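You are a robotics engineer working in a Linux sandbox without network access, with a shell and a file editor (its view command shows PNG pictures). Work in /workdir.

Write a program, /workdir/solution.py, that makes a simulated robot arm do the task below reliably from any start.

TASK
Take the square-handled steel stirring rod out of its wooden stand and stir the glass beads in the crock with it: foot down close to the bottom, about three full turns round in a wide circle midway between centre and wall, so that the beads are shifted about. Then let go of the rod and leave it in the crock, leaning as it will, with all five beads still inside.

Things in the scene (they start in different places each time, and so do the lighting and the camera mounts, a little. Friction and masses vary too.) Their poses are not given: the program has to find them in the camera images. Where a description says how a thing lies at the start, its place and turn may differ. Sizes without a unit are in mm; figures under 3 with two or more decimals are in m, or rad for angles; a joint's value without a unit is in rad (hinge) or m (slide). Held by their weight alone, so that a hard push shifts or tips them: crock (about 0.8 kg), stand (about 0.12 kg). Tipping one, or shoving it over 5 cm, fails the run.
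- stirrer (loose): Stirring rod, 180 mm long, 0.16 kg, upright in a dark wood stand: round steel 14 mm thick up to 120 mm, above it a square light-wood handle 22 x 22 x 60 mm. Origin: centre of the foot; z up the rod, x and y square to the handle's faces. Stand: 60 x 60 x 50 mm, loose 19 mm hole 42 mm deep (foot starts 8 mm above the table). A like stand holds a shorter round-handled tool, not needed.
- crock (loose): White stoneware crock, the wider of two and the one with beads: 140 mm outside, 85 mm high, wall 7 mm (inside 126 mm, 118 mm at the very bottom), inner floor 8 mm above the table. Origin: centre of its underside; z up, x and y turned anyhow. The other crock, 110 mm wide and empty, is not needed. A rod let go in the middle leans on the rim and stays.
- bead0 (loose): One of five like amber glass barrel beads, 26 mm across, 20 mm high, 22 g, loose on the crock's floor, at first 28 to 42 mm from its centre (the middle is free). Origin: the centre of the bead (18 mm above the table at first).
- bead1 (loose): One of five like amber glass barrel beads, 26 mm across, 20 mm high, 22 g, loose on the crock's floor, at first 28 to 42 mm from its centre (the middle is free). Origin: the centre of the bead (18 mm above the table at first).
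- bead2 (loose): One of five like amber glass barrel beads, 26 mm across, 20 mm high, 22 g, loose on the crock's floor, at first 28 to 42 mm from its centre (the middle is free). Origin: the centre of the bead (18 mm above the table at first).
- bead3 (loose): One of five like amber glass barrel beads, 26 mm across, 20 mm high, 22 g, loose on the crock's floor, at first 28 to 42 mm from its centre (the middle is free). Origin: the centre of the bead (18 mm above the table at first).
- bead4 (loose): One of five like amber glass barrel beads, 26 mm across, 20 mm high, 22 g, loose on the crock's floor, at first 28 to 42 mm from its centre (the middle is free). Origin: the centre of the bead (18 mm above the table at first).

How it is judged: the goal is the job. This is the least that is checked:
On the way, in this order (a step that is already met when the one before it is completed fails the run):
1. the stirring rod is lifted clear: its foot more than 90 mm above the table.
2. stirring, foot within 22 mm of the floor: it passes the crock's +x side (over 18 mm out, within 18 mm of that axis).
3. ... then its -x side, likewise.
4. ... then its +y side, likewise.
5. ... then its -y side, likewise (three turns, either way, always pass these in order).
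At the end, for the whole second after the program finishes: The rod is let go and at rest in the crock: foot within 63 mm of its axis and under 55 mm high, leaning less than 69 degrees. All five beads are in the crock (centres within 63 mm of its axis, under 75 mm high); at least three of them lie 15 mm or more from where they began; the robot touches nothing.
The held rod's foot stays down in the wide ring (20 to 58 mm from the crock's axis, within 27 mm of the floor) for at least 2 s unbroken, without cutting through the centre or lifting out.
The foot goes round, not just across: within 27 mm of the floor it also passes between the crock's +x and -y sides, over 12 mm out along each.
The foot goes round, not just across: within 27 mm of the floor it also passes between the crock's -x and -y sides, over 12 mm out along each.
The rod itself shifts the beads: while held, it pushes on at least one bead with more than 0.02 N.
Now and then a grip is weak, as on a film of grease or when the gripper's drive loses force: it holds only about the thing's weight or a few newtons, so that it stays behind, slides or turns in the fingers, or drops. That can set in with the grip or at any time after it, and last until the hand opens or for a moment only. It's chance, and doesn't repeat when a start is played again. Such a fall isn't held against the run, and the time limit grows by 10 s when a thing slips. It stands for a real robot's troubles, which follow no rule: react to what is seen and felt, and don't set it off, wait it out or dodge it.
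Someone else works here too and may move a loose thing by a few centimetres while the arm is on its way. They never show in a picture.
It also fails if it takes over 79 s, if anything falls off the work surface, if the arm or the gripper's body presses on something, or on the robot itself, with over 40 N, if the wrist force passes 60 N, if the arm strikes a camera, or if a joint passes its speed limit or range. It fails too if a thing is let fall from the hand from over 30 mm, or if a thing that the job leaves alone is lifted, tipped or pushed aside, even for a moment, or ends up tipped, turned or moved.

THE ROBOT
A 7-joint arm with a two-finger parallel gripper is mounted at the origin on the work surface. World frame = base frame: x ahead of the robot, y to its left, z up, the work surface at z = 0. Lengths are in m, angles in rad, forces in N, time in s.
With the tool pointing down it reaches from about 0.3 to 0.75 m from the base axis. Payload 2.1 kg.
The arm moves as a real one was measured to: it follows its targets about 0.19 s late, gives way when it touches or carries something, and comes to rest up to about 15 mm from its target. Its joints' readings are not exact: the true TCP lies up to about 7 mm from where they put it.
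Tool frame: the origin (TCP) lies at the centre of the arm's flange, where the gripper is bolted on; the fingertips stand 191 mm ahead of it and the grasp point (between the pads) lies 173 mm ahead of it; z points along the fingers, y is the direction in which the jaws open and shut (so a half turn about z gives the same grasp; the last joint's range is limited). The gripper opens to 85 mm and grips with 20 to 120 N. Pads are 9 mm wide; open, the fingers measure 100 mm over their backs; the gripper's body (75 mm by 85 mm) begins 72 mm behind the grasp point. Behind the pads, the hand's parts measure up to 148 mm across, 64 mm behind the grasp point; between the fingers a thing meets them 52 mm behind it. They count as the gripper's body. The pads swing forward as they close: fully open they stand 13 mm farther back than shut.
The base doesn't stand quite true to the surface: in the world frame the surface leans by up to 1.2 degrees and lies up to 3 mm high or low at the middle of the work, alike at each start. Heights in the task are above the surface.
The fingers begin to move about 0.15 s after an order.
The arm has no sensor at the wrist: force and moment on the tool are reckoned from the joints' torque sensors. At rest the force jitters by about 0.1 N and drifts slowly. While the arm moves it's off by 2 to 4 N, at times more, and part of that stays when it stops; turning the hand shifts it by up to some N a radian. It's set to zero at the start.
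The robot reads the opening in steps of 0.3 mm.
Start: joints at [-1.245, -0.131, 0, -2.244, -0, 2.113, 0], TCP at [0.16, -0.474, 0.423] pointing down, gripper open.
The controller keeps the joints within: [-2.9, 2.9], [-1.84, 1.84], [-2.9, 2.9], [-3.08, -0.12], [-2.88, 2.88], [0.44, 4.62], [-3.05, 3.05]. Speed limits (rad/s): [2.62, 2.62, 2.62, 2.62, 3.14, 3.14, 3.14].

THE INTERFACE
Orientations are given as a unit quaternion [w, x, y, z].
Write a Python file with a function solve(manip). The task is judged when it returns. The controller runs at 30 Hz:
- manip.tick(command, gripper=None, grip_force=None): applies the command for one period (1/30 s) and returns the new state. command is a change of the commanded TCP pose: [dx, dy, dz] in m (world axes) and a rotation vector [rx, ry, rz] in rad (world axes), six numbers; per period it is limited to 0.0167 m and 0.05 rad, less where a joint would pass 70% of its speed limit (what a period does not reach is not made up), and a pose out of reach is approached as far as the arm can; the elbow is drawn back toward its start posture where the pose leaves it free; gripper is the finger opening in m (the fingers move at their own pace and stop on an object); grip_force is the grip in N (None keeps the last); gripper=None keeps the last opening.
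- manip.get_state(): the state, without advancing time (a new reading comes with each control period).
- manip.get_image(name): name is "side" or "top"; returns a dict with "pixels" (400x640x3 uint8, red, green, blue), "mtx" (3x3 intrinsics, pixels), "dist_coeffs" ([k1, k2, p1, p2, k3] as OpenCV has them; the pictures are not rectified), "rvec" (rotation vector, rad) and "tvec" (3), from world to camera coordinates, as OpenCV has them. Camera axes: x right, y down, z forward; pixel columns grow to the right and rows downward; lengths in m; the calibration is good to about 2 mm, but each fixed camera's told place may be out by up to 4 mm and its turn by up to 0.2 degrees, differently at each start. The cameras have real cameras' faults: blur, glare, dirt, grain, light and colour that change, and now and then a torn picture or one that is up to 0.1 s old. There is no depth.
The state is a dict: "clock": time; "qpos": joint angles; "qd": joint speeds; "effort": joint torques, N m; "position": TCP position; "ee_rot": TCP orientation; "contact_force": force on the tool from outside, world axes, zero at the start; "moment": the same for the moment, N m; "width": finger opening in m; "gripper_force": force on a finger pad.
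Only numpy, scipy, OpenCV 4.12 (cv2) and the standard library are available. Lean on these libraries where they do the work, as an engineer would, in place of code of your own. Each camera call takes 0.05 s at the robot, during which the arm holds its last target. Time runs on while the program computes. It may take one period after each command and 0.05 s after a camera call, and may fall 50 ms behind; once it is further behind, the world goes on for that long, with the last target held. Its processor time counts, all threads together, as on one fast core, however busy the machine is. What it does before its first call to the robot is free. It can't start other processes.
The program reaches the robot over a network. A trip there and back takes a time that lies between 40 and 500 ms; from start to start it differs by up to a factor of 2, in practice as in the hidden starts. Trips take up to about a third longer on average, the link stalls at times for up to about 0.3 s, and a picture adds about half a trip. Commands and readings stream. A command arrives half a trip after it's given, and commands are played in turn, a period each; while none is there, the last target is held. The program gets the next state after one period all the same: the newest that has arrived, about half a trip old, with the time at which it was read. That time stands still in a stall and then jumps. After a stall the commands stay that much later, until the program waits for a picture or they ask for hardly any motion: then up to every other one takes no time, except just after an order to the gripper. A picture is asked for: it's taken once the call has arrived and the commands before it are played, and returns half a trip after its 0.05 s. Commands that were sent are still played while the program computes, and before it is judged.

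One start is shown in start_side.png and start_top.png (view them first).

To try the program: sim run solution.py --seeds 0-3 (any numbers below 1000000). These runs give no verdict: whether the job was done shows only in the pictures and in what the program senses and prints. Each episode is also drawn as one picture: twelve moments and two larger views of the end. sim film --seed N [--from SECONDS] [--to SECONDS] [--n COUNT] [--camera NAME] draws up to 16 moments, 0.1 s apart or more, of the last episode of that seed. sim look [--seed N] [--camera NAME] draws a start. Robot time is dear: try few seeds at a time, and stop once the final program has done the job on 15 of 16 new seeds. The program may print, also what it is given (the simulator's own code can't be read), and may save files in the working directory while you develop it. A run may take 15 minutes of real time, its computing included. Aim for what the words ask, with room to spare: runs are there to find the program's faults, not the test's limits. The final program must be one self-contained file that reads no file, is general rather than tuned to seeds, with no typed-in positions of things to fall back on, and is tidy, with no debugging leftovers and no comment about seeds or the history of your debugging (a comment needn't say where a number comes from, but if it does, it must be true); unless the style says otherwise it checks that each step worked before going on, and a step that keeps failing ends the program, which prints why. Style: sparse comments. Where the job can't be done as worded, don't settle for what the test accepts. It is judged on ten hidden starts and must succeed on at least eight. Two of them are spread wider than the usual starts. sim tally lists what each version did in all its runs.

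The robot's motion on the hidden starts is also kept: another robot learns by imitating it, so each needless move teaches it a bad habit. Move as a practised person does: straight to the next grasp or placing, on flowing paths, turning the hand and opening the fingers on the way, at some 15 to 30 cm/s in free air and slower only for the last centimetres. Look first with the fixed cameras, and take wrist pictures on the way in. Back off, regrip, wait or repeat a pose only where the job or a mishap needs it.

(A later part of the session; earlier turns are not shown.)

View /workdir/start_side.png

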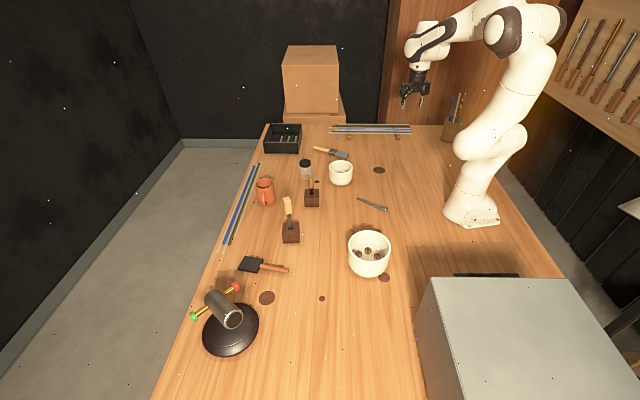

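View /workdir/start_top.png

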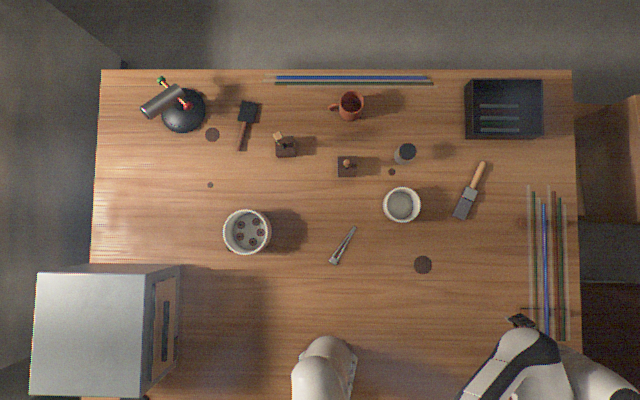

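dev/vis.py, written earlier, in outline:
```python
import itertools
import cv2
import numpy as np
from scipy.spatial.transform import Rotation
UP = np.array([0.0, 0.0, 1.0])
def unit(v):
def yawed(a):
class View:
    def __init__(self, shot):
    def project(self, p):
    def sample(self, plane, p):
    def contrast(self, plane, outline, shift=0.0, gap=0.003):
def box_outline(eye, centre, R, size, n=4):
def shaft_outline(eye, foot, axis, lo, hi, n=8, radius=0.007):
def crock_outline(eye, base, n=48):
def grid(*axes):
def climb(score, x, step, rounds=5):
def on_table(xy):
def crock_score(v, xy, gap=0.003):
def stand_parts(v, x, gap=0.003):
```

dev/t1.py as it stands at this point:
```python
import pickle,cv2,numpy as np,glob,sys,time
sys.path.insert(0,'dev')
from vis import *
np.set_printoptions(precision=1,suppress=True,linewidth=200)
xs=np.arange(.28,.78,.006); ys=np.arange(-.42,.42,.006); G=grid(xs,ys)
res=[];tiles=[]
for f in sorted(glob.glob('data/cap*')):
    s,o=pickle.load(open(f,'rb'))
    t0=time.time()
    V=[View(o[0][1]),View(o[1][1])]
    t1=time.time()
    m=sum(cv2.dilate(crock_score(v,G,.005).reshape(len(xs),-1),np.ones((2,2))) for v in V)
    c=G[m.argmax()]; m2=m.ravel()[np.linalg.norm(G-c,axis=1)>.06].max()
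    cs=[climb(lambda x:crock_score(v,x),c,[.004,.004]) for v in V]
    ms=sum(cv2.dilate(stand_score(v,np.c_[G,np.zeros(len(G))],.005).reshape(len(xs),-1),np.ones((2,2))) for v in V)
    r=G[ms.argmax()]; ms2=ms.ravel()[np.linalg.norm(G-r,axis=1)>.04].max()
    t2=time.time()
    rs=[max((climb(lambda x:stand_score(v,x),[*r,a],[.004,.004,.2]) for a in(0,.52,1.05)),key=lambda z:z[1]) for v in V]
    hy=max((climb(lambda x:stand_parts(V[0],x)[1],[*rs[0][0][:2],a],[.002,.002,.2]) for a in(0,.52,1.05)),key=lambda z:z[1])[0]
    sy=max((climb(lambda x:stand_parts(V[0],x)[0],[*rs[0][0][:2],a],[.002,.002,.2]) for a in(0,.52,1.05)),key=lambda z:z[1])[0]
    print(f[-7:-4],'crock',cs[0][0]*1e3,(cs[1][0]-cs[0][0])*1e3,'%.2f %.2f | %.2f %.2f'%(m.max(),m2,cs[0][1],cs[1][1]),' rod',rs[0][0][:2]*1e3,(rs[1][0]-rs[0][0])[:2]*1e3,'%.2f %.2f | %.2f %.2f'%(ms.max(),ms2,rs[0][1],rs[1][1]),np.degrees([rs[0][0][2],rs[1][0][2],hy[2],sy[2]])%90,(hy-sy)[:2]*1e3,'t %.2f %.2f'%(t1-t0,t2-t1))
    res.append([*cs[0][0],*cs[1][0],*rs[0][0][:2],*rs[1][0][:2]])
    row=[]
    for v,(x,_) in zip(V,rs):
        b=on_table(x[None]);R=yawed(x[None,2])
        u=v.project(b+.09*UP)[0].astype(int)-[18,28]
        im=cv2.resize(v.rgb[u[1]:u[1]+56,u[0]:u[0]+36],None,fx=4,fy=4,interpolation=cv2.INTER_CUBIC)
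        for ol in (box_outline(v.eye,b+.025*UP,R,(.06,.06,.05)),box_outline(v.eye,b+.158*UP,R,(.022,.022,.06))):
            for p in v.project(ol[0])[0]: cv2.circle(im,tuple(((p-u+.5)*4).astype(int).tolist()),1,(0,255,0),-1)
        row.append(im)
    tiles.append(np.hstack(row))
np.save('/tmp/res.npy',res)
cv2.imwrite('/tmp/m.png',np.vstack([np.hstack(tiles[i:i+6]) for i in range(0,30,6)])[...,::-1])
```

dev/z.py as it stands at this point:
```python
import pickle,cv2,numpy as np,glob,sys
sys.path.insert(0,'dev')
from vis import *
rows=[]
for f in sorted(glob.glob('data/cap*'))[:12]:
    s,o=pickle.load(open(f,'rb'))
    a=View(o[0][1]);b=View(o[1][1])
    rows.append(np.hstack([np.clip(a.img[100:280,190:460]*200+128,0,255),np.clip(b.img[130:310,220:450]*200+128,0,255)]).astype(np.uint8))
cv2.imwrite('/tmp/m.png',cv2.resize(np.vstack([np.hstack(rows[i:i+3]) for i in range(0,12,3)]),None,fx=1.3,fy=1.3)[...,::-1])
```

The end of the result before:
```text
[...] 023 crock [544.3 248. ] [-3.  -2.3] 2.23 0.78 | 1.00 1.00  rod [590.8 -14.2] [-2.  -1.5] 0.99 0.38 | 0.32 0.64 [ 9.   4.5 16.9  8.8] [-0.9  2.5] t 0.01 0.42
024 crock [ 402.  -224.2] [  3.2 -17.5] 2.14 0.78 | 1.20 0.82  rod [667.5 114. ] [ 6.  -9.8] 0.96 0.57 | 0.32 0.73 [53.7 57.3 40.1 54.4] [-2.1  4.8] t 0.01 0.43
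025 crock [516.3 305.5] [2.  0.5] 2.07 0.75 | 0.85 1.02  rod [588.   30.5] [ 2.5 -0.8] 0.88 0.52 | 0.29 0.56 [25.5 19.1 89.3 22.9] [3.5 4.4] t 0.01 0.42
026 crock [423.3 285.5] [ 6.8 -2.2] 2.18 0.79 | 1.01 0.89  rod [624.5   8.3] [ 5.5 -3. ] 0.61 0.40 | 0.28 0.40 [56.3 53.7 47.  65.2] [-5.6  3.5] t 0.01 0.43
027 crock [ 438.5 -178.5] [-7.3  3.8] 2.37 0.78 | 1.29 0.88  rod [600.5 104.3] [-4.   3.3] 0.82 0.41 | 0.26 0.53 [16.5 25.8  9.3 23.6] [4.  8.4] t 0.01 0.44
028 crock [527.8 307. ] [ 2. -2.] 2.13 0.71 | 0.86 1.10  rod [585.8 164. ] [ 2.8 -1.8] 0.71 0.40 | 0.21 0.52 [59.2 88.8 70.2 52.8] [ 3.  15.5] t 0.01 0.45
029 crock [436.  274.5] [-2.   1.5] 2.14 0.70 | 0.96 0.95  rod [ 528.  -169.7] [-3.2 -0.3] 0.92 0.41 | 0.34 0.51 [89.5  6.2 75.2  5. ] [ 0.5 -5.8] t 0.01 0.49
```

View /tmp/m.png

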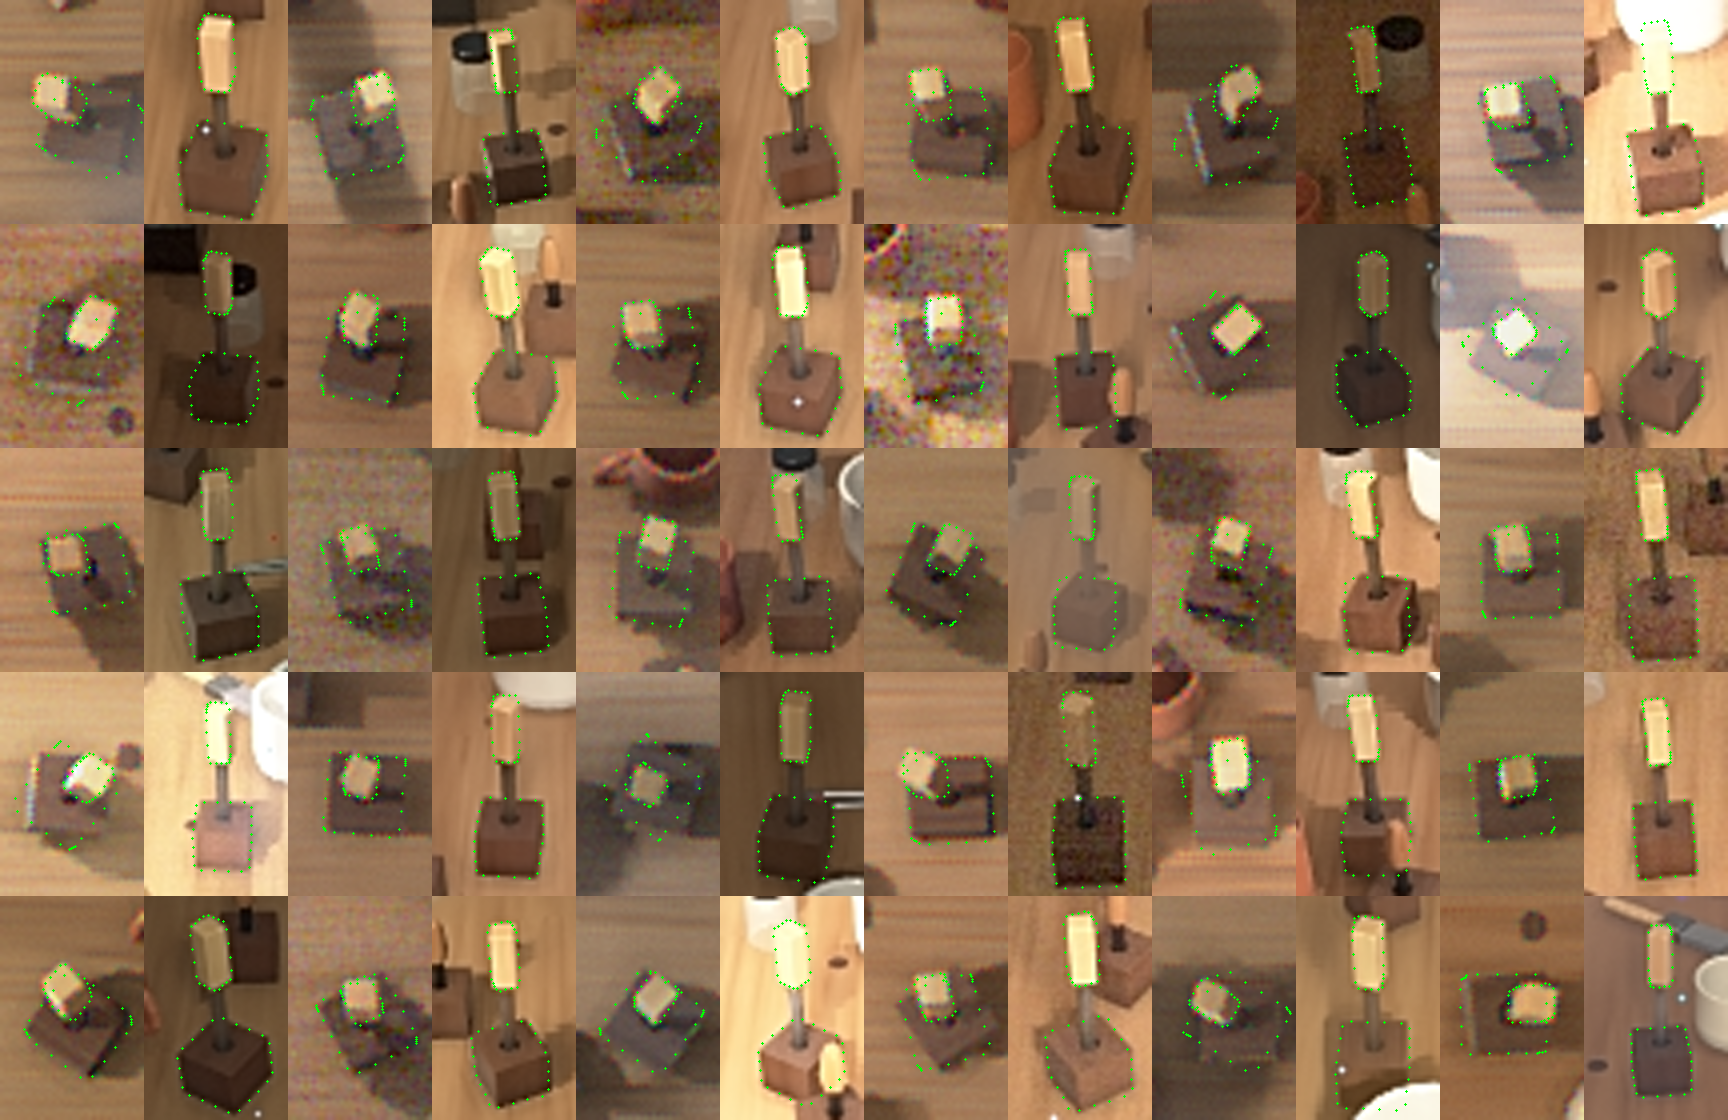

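```bash
cd /workdir; cat > dev/t2.py <<'E'
import pickle,cv2,numpy as np,glob,sys,time
sys.path.insert(0,'dev')
from vis import *
np.set_printoptions(precision=1,suppress=True,linewidth=200)
res=np.load('/tmp/res.npy')
d=(res[:,2:4]-res[:,0:2])*1e3; print('crock diff',d.mean(0),d.std(0), np.linalg.lstsq(np.c_[np.ones(30),res[:,0]-.5,res[:,1]],d,rcond=None)[0].T)
d=(res[:,6:8]-res[:,4:6])*1e3; print('rod diff',d.mean(0),d.std(0), np.linalg.lstsq(np.c_[np.ones(30),res[:,4]-.5,res[:,5]],d,rcond=None)[0].T)
def top_outline(eye,c,R,n=4):
    along=((np.arange(n)+.5)/n*2-1)*.011
    ps=[];ns=[]
    ray=unit(eye-c)
    for i,j in((0,1),(1,0)):
        for s in(1,-1):
            ps.append((c+.03*R[...,2]+s*.011*R[...,i])[:,None]+R[:,None,:,j]*along[:,None])
            nn=unit(np.cross(R[...,j],ray)); nn=nn*np.sign((nn*R[...,i]).sum(-1,keepdims=True))*s
            ns.append(np.repeat(nn[:,None],n,1))
    return np.hstack(ps),np.hstack(ns),np.full(4*n,.022/n)
def hs(v,x,k):
    c=on_table(x)+.158*UP;R=yawed(x[:,2])
    s=v.contrast(v.light,box_outline(v.eye,c,R,(.022,.022,.06),6),gap=.002)
    if k: s=s+k*v.contrast(v.light,top_outline(v.eye,c,R),gap=.002)
    return s
tiles=[]
A=np.radians(np.arange(0,90,5))
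for f,r in zip(sorted(glob.glob('data/cap*')),res):
    s,o=pickle.load(open(f,'rb'))
    out=[]
    for rep in(0,2):
        V=[View(o[rep][1]),View(o[rep+1][1])]
        pr=[]
        for v,p,k in((V[0],r[4:6],0),(V[0],r[4:6],1),(V[1],r[6:8],0)):
            g=grid(p[0]+np.arange(-4,5)*.001,p[1]+np.arange(-4,5)*.001,A)
            sc=hs(v,g,k); out.append(np.degrees(g[sc.argmax(),2])); pr.append(g[sc.argmax()])
    print(f[-7:-4],np.array(out))
    v=V[0];x=pr[1];c=on_table(x[None])+.158*UP;R=yawed(x[None,2])
    u=v.project(c)[0].astype(int)-[12,13]
    im=cv2.resize(v.rgb[u[1]:u[1]+24,u[0]:u[0]+24],None,fx=10,fy=10,interpolation=cv2.INTER_CUBIC)
    for p in v.project(top_outline(v.eye,c,R)[0])[0]: cv2.circle(im,tuple(((p-u+.5)*10).astype(int).tolist()),1,(0,255,0),-1)
    tiles.append(im)
cv2.imwrite('/tmp/m.png',np.vstack([np.hstack(tiles[i:i+6]) for i in range(0,30,6)])[...,::-1])
s,o=pickle.load(open('data/cap000.pkl','rb'));V=[View(o[0][1]),View(o[1][1])]
for name,a,b in(('tool top',(524/3.5+190,216/3.5+90),((1290-945)/3.5+210,197/3.5+120)),):
    X=cv2.triangulatePoints(V[0].P,V[1].P,np.array(a),np.array(b));print(name,X[:3,0]/X[3]*1e3)
E
OMP_NUM_THREADS=1 python3 dev/t2.py
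```

View /tmp/m.png

```text
crock diff [ 0.3 -4.4] [3.8 5.7] [[ 0.3 -4.  -1. ]
 [-4.2 12.   9.3]]
rod diff [ 1.3 -2.7] [3.5 4.2] [[ 0.5  8.9 -6.5]
 [-1.8 -6.2 -4.2]]
000 [75. 80.  0. 75. 80.  0.]
001 [25. 20.  5. 25. 20.  5.]
002 [50. 45. 40. 50. 40. 40.]
003 [20. 15. 15. 20. 15. 15.]
004 [30. 25. 10. 25. 25. 10.]
005 [10. 10. 25. 10. 10. 25.]
006 [70. 70. 75. 75. 75. 75.]
007 [70. 65. 60. 70. 65. 60.]
008 [15. 10. 10. 15. 10. 10.]
009 [ 5.  5. 10.  5.  5. 10.]
010 [50. 50. 60. 50. 50. 60.]
011 [35. 35. 40. 35. 35. 40.]
012 [ 5.  5.  0.  5. 10.  0.]
013 [20. 20. 15. 20. 20. 15.]
014 [75. 70. 10. 75. 70. 10.]
015 [65. 65.  5. 65. 65.  5.]
016 [75. 70.  5. 70. 70.  5.]
017 [15. 15. 10. 15. 15. 10.]
018 [60. 60.  0. 60. 60.  0.]
019 [65. 65.  5. 65. 65.  5.]
020 [75. 75. 80. 75. 75. 80.]
021 [55. 60. 65. 55. 60. 75.]
022 [10. 10. 10. 10. 10. 10.]
023 [20. 15.  5. 20. 15.  5.]
024 [40. 40. 40. 40. 40. 40.]
025 [0. 0. 5. 0. 0. 5.]
026 [50. 45. 45. 50. 45. 45.]
027 [ 5. 10.  5.  5. 10.  5.]
028 [70. 65. 75. 70. 65. 75.]
029 [80. 70. 80. 75. 70. 80.]
tool top [629.1 -55.8 134.6]
```

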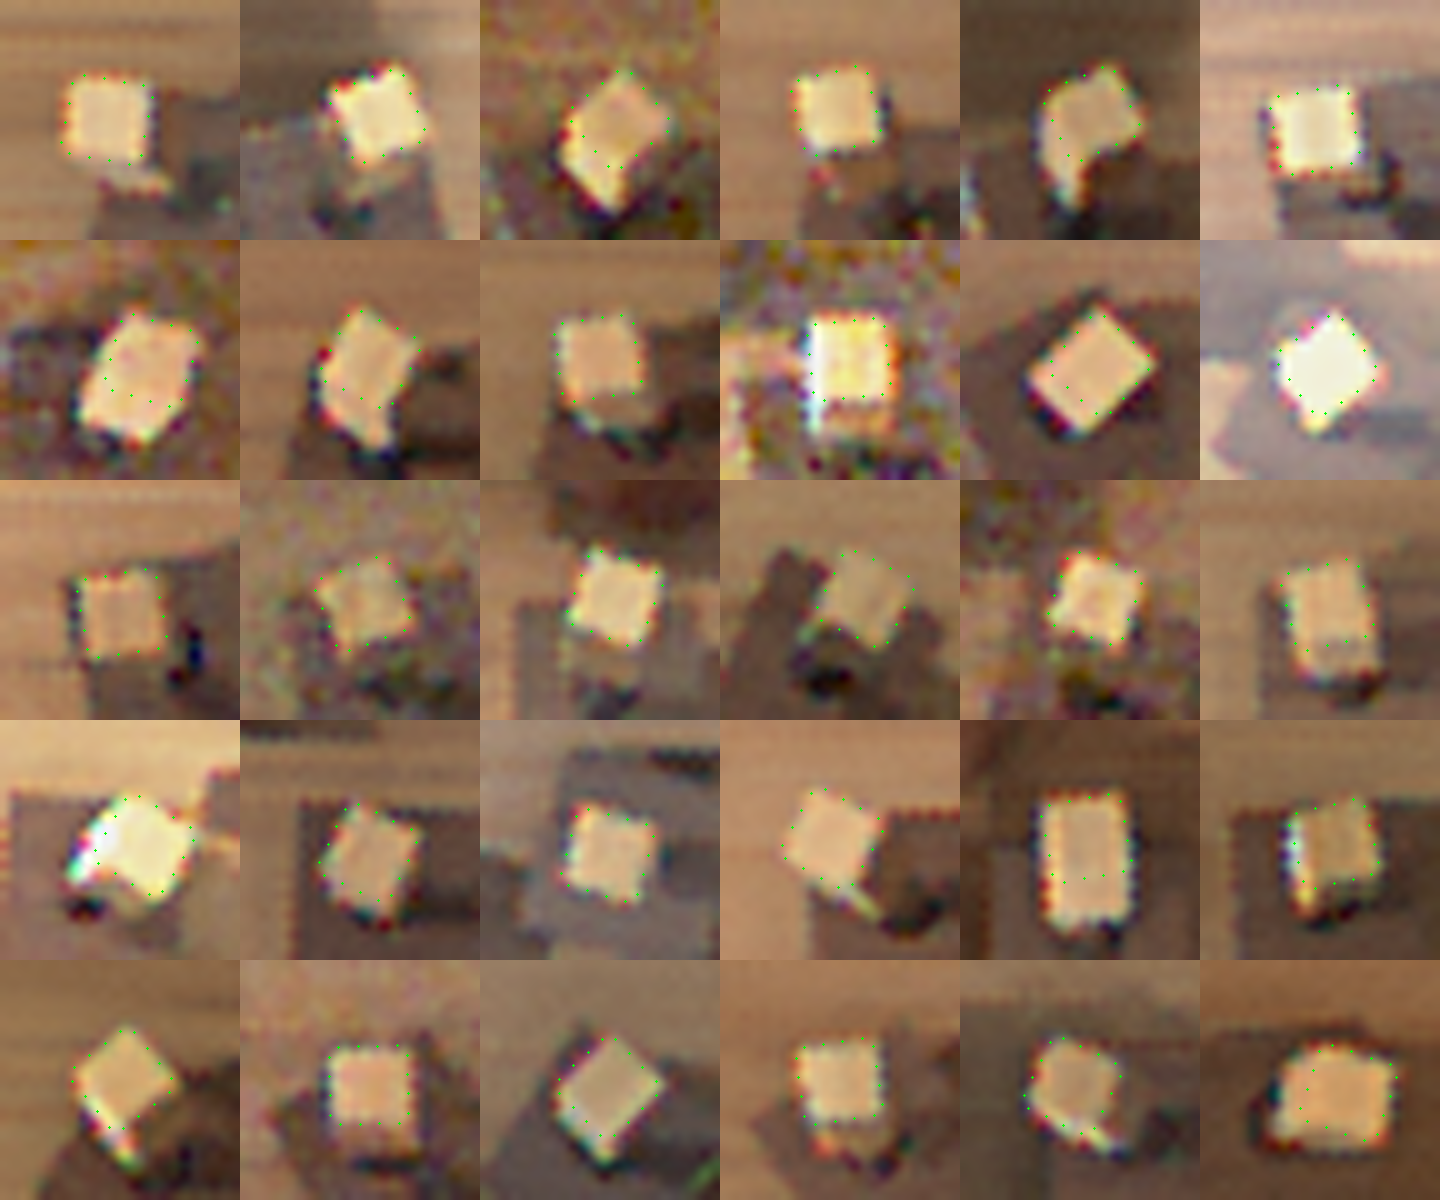

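```bash
cd /workdir; cat > dev/logwrap.py <<'E'

_solve = solve
def solve(manip):
    import pickle, traceback
    log=[]
    class M:
        def tick(s,c,gripper=None,grip_force=None):
            if 'HOOK' in globals(): gripper,grip_force=HOOK(manip,log,gripper,grip_force)
            st=manip.tick(c,gripper,grip_force); log.append(('t',np.array(c),gripper,st)); return st
        def get_state(s): return manip.get_state()
        def get_image(s,n):
            im=manip.get_image(n); log.append(('i',n,im,manip.get_state())); return im
    globals()['NOTE']=lambda *a: log.append(('n',)+a)
    try: _solve(M())
    except Exception: print(traceback.format_exc())
    tag='%08d'%int(abs([l for l in log if l[0]=='i'][0][2]['tvec'][0])*1e9%1e8)
    pickle.dump(log,open('/workdir/data/l%s.pkl'%tag,'wb'))
    print('TAG',tag)
E
cat > dev/run.sh <<'E'
#!/bin/bash
# usage: run.sh seeds files...
s=$1; shift
cat "$@" dev/logwrap.py > dev/trial.py
sim run dev/trial.py --seeds $s | tee /tmp/o.txt | grep -v TAG
python3 - <<'P'
import re,os
t=open('/tmp/o.txt').read()
for b in re.split(r'(?m)^(?=seed \d+:)',t):
    m=re.search(r'^seed (\d+):.*?TAG (\d+)',b,re.S)
    if m: os.rename(f'data/l{m[2]}.pkl',f'data/log{int(m[1]):03d}.pkl')
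P
E
chmod +x dev/run.sh
cat > dev/exp1.py <<'E'

def solve(manip):
    V=[View(manip.get_image(n)) for n in('top','side')]
    xs=np.arange(.3,.74,.008); ys=np.arange(-.4,.4,.008); G=grid(xs,ys)
    m=sum(cv2.dilate(crock_score(v,G,.005).reshape(len(xs),-1),np.ones((2,2))) for v in V)
    c=G[m.argmax()]
    cs=[climb(lambda x:crock_score(v,x),c,[.004,.004])[0] for v in V]
    c=np.array([(cs[0][0]+cs[1][0])/2,cs[0][1]])
    ms=sum(cv2.dilate(stand_score(v,np.c_[G,np.zeros(len(G))],.005).reshape(len(xs),-1),np.ones((2,2))) for v in V)
    r=G[ms.argmax()]
    rs=[max((climb(lambda x:stand_score(v,x),[*r,a],[.004,.004,.2]) for a in(0,.52,1.05)),key=lambda z:z[1])[0] for v in V]
    r=np.array([(rs[0][0]+rs[1][0])/2,rs[0][1]])
    yaw=max((climb(lambda x:stand_parts(V[0],x)[1],[*rs[0][:2],a],[.002,.002,.2]) for a in(0,.52,1.05)),key=lambda z:z[1])[0][2]
    yaw=(yaw+np.pi/4)%(np.pi/2)-np.pi/4
    print(c,r,yaw)
    st=manip.get_state(); q=st['ee_rot']
    S=dict(p=st['position'].copy(),R=Rotation.from_quat([*q[1:],q[0]]),st=st)
    def send(p,R,g=None,f=None):
        S['st']=manip.tick(np.r_[p-S['p'],(R*S['R'].inv()).as_rotvec()],g,f); S['p']=p;S['R']=R
    def go(p,R,T):
        p0,R0=S['p'],S['R'];n=int(T*30);rv=(R*R0.inv()).as_rotvec()
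        for i in range(1,n+1):
            u=(1-np.cos(np.pi*i/n))/2
            send(p0+u*(p-p0),Rotation.from_rotvec(u*rv)*R0)
    def hold(T,g=None,f=None):
        for i in range(int(T*30)): send(S['p'],S['R'],g,f)
    def pics():
        manip.get_image('side');manip.get_image('top')
    R=Rotation.from_rotvec([0,0,yaw])*Rotation.from_rotvec([np.pi,0,0])
    h=np.r_[r,.40]
    go(h,R,3.2);hold(.8);e=h-S['st']['position'];print('err',e)
    go(h+e,R,.3);hold(.5);print('err',h-S['st']['position']);pics()
    go(h+e-[0,0,.062],R,.8);hold(.5);print('err',h-[0,0,.062]-S['st']['position']);pics()
    hold(1.2,0.0,80);pics()
    go(h+e+[0,0,.09],R,1.0);hold(.3);pics()
    go(np.r_[c,.49]+e,R,1.6);hold(.4);pics()
    go(np.r_[c,.346]+e,R,1.2);hold(.3);pics()
    p0=S['p'];n=7*30
    for i in range(1,n+1):
        u=i/n;rad=.034*min(1,u/.09,(1-u)/.09);a=-u*2*np.pi*3.7
        send(p0+rad*np.array([np.cos(a),np.sin(a),0]),R)
    hold(.3)
    go(p0-[0,0,.02],R,1.2);hold(.4);pics()
    hold(.8,.085);pics()
    go(p0+[0,0,.1],R,.8);hold(1);pics()
E
dev/run.sh 0-1 dev/vis.py dev/exp1.py; ls pics
```

```text
seed 0: ran (28.14 s, 0.32 s of it while the program computed)
  peaks (forces smoothed over 0.04 s; joint_speed as a share of its limit): {'wrist_N': 4.84, 'joint_speed': 0.28}
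  printed:
    [0.463125 0.2515  ] [0.617   0.19975] -0.26329632679489645
    err [-0.00025294  0.00107136  0.00343697]
    err [-0.00289381 -0.00137072  0.00264036]
    err [-0.00206287 -0.00103937 -0.00204987]
seed 1: ran (28.54 s, 0.28 s of it while the program computed)
  peaks (forces smoothed over 0.04 s; joint_speed as a share of its limit): {'wrist_N': 6.54, 'joint_speed': 0.26}
  printed:
    [ 0.415  -0.2065] [ 0.6385  -0.08875] 0.47
    err [ 0.00121696 -0.00067508  0.00188558]
    err [-0.00044127  0.00029284  0.00027287]
    err [-0.00357338  0.00057539 -0.00092331]
seed 0 drawn, picture: /workdir/pics/film_34_0.png
seed 1 drawn, picture: /workdir/pics/film_34_1.png
2 run
film_34_0.png
film_34_1.png
look_1.png
look_10.png
look_11.png
look_12.png
look_13.png
look_2.png
look_3.png
look_4.png
look_5.png
look_6.png
look_7.png
look_8.png
look_9.png
```

View /workdir/pics/film_34_0.png

```bash
cd /workdir; python3 -c "import matplotlib; print(matplotlib.__version__)"; cat > dev/pl.py <<'E'
import pickle,sys,cv2,numpy as np
from scipy.spatial.transform import Rotation
def load(s):
    L=pickle.load(open(f'data/log{int(s):03d}.pkl','rb'));T=[l for l in L if l[0]=='t']
    D={k:np.array([l[3][k] for l in T]) for k in T[0][3]}
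    D['cmd']=np.cumsum([l[1][:3] for l in T],0)+D['position'][0]
    R=Rotation.from_quat(D['ee_rot'][:,[1,2,3,0]]);c=R[0];cs=[]
    for l in T: c=Rotation.from_rotvec(l[1][3:])*c;cs.append(c)
    D['R']=R;D['Rc']=Rotation.concatenate(cs)
    return L,D
def plot(t,ys,name,W=1800,H=200):
    im=np.full((H,W,3),255,np.uint8);ys=np.array(ys).reshape(len(t),-1);lo,hi=ys.min(),ys.max()+1e-9
    X=lambda v:(v-t[0])/(t[-1]-t[0])*(W-60)+55
    for s in range(int(t[0])+1,int(t[-1])+1): cv2.line(im,(int(X(s)),0),(int(X(s)),H),(225,)*3);cv2.putText(im,str(s),(int(X(s)),H-2),0,.35,(0,0,0))
    for v in np.linspace(lo,hi,5).tolist()+[0]:
        y=int(H-8-(v-lo)/(hi-lo)*(H-20));cv2.line(im,(50,y),(W,y),(200,)*3);cv2.putText(im,'%.3g'%v,(0,y+3),0,.4,(0,0,0))
    for y,c in zip(ys.T,[(0,0,255),(0,160,0),(255,0,0),(0,0,0)]):
        cv2.polylines(im,[np.c_[X(t),H-8-(y-lo)/(hi-lo)*(H-20)].astype(np.int32)],0,c,1,cv2.LINE_AA)
    cv2.putText(im,name,(70,14),0,.5,(0,0,0));return im
if __name__=='__main__':
    L,D=load(sys.argv[1]);t=D['clock'];k=int(sys.argv[2]) if len(sys.argv)>2 else 7
    idx=np.maximum(np.arange(len(t))-k,0)
    cv2.imwrite('/tmp/p.png',np.vstack([plot(t,D['position'],'pos'),plot(t,(D['position']-D['cmd'][idx])*1e3,'err'),plot(t,np.degrees((D['R']*D['Rc'][idx].inv()).as_rotvec()),'rot err'),plot(t,D['contact_force'],'F'),plot(t,D['moment'],'M'),plot(t,np.c_[D['width']*1e3,D['gripper_force']],'w,gf')]))
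E
python3 dev/pl.py 1
cat > dev/ims.py <<'E'
import sys,cv2,numpy as np
sys.path.insert(0,'dev')
from pl import load
L,D=load(sys.argv[1])
o=[]
for l in L:
    if l[0]=='i':
        p=l[2]['pixels']; im=(p[60:300,220:440] if l[1]=='side' else p[80:320,210:430]).copy()
        cv2.putText(im,'%.1f'%l[3]['clock'],(2,10),0,.35,(255,255,255));o.append(im)
while len(o)%6:o.append(o[0]*0)
cv2.imwrite('/tmp/m.png',cv2.resize(np.vstack([np.hstack(o[i:i+6]) for i in range(0,len(o),6)]),None,fx=1.5,fy=1.5,interpolation=cv2.INTER_CUBIC)[...,::-1])
E
python3 dev/ims.py 1
```

View /tmp/p.png

View /tmp/m.png

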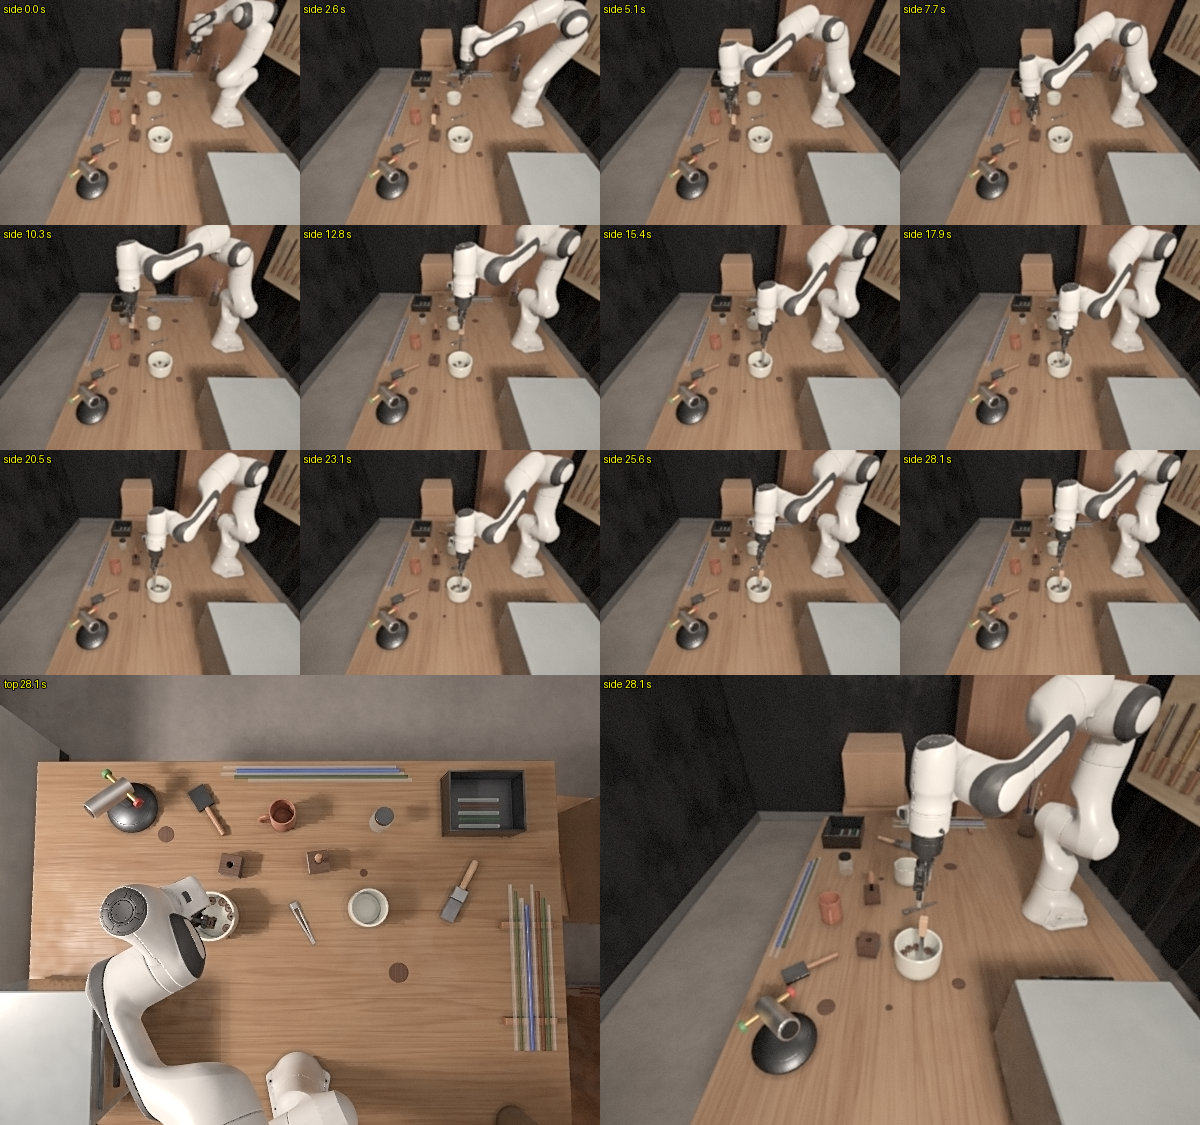

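```text
Traceback (most recent call last):
  File "<string>", line 1, in <module>
    import matplotlib; print(matplotlib.__version__)
    ^^^^^^^^^^^^^^^^^
ModuleNotFoundError: No module named 'matplotlib'
```

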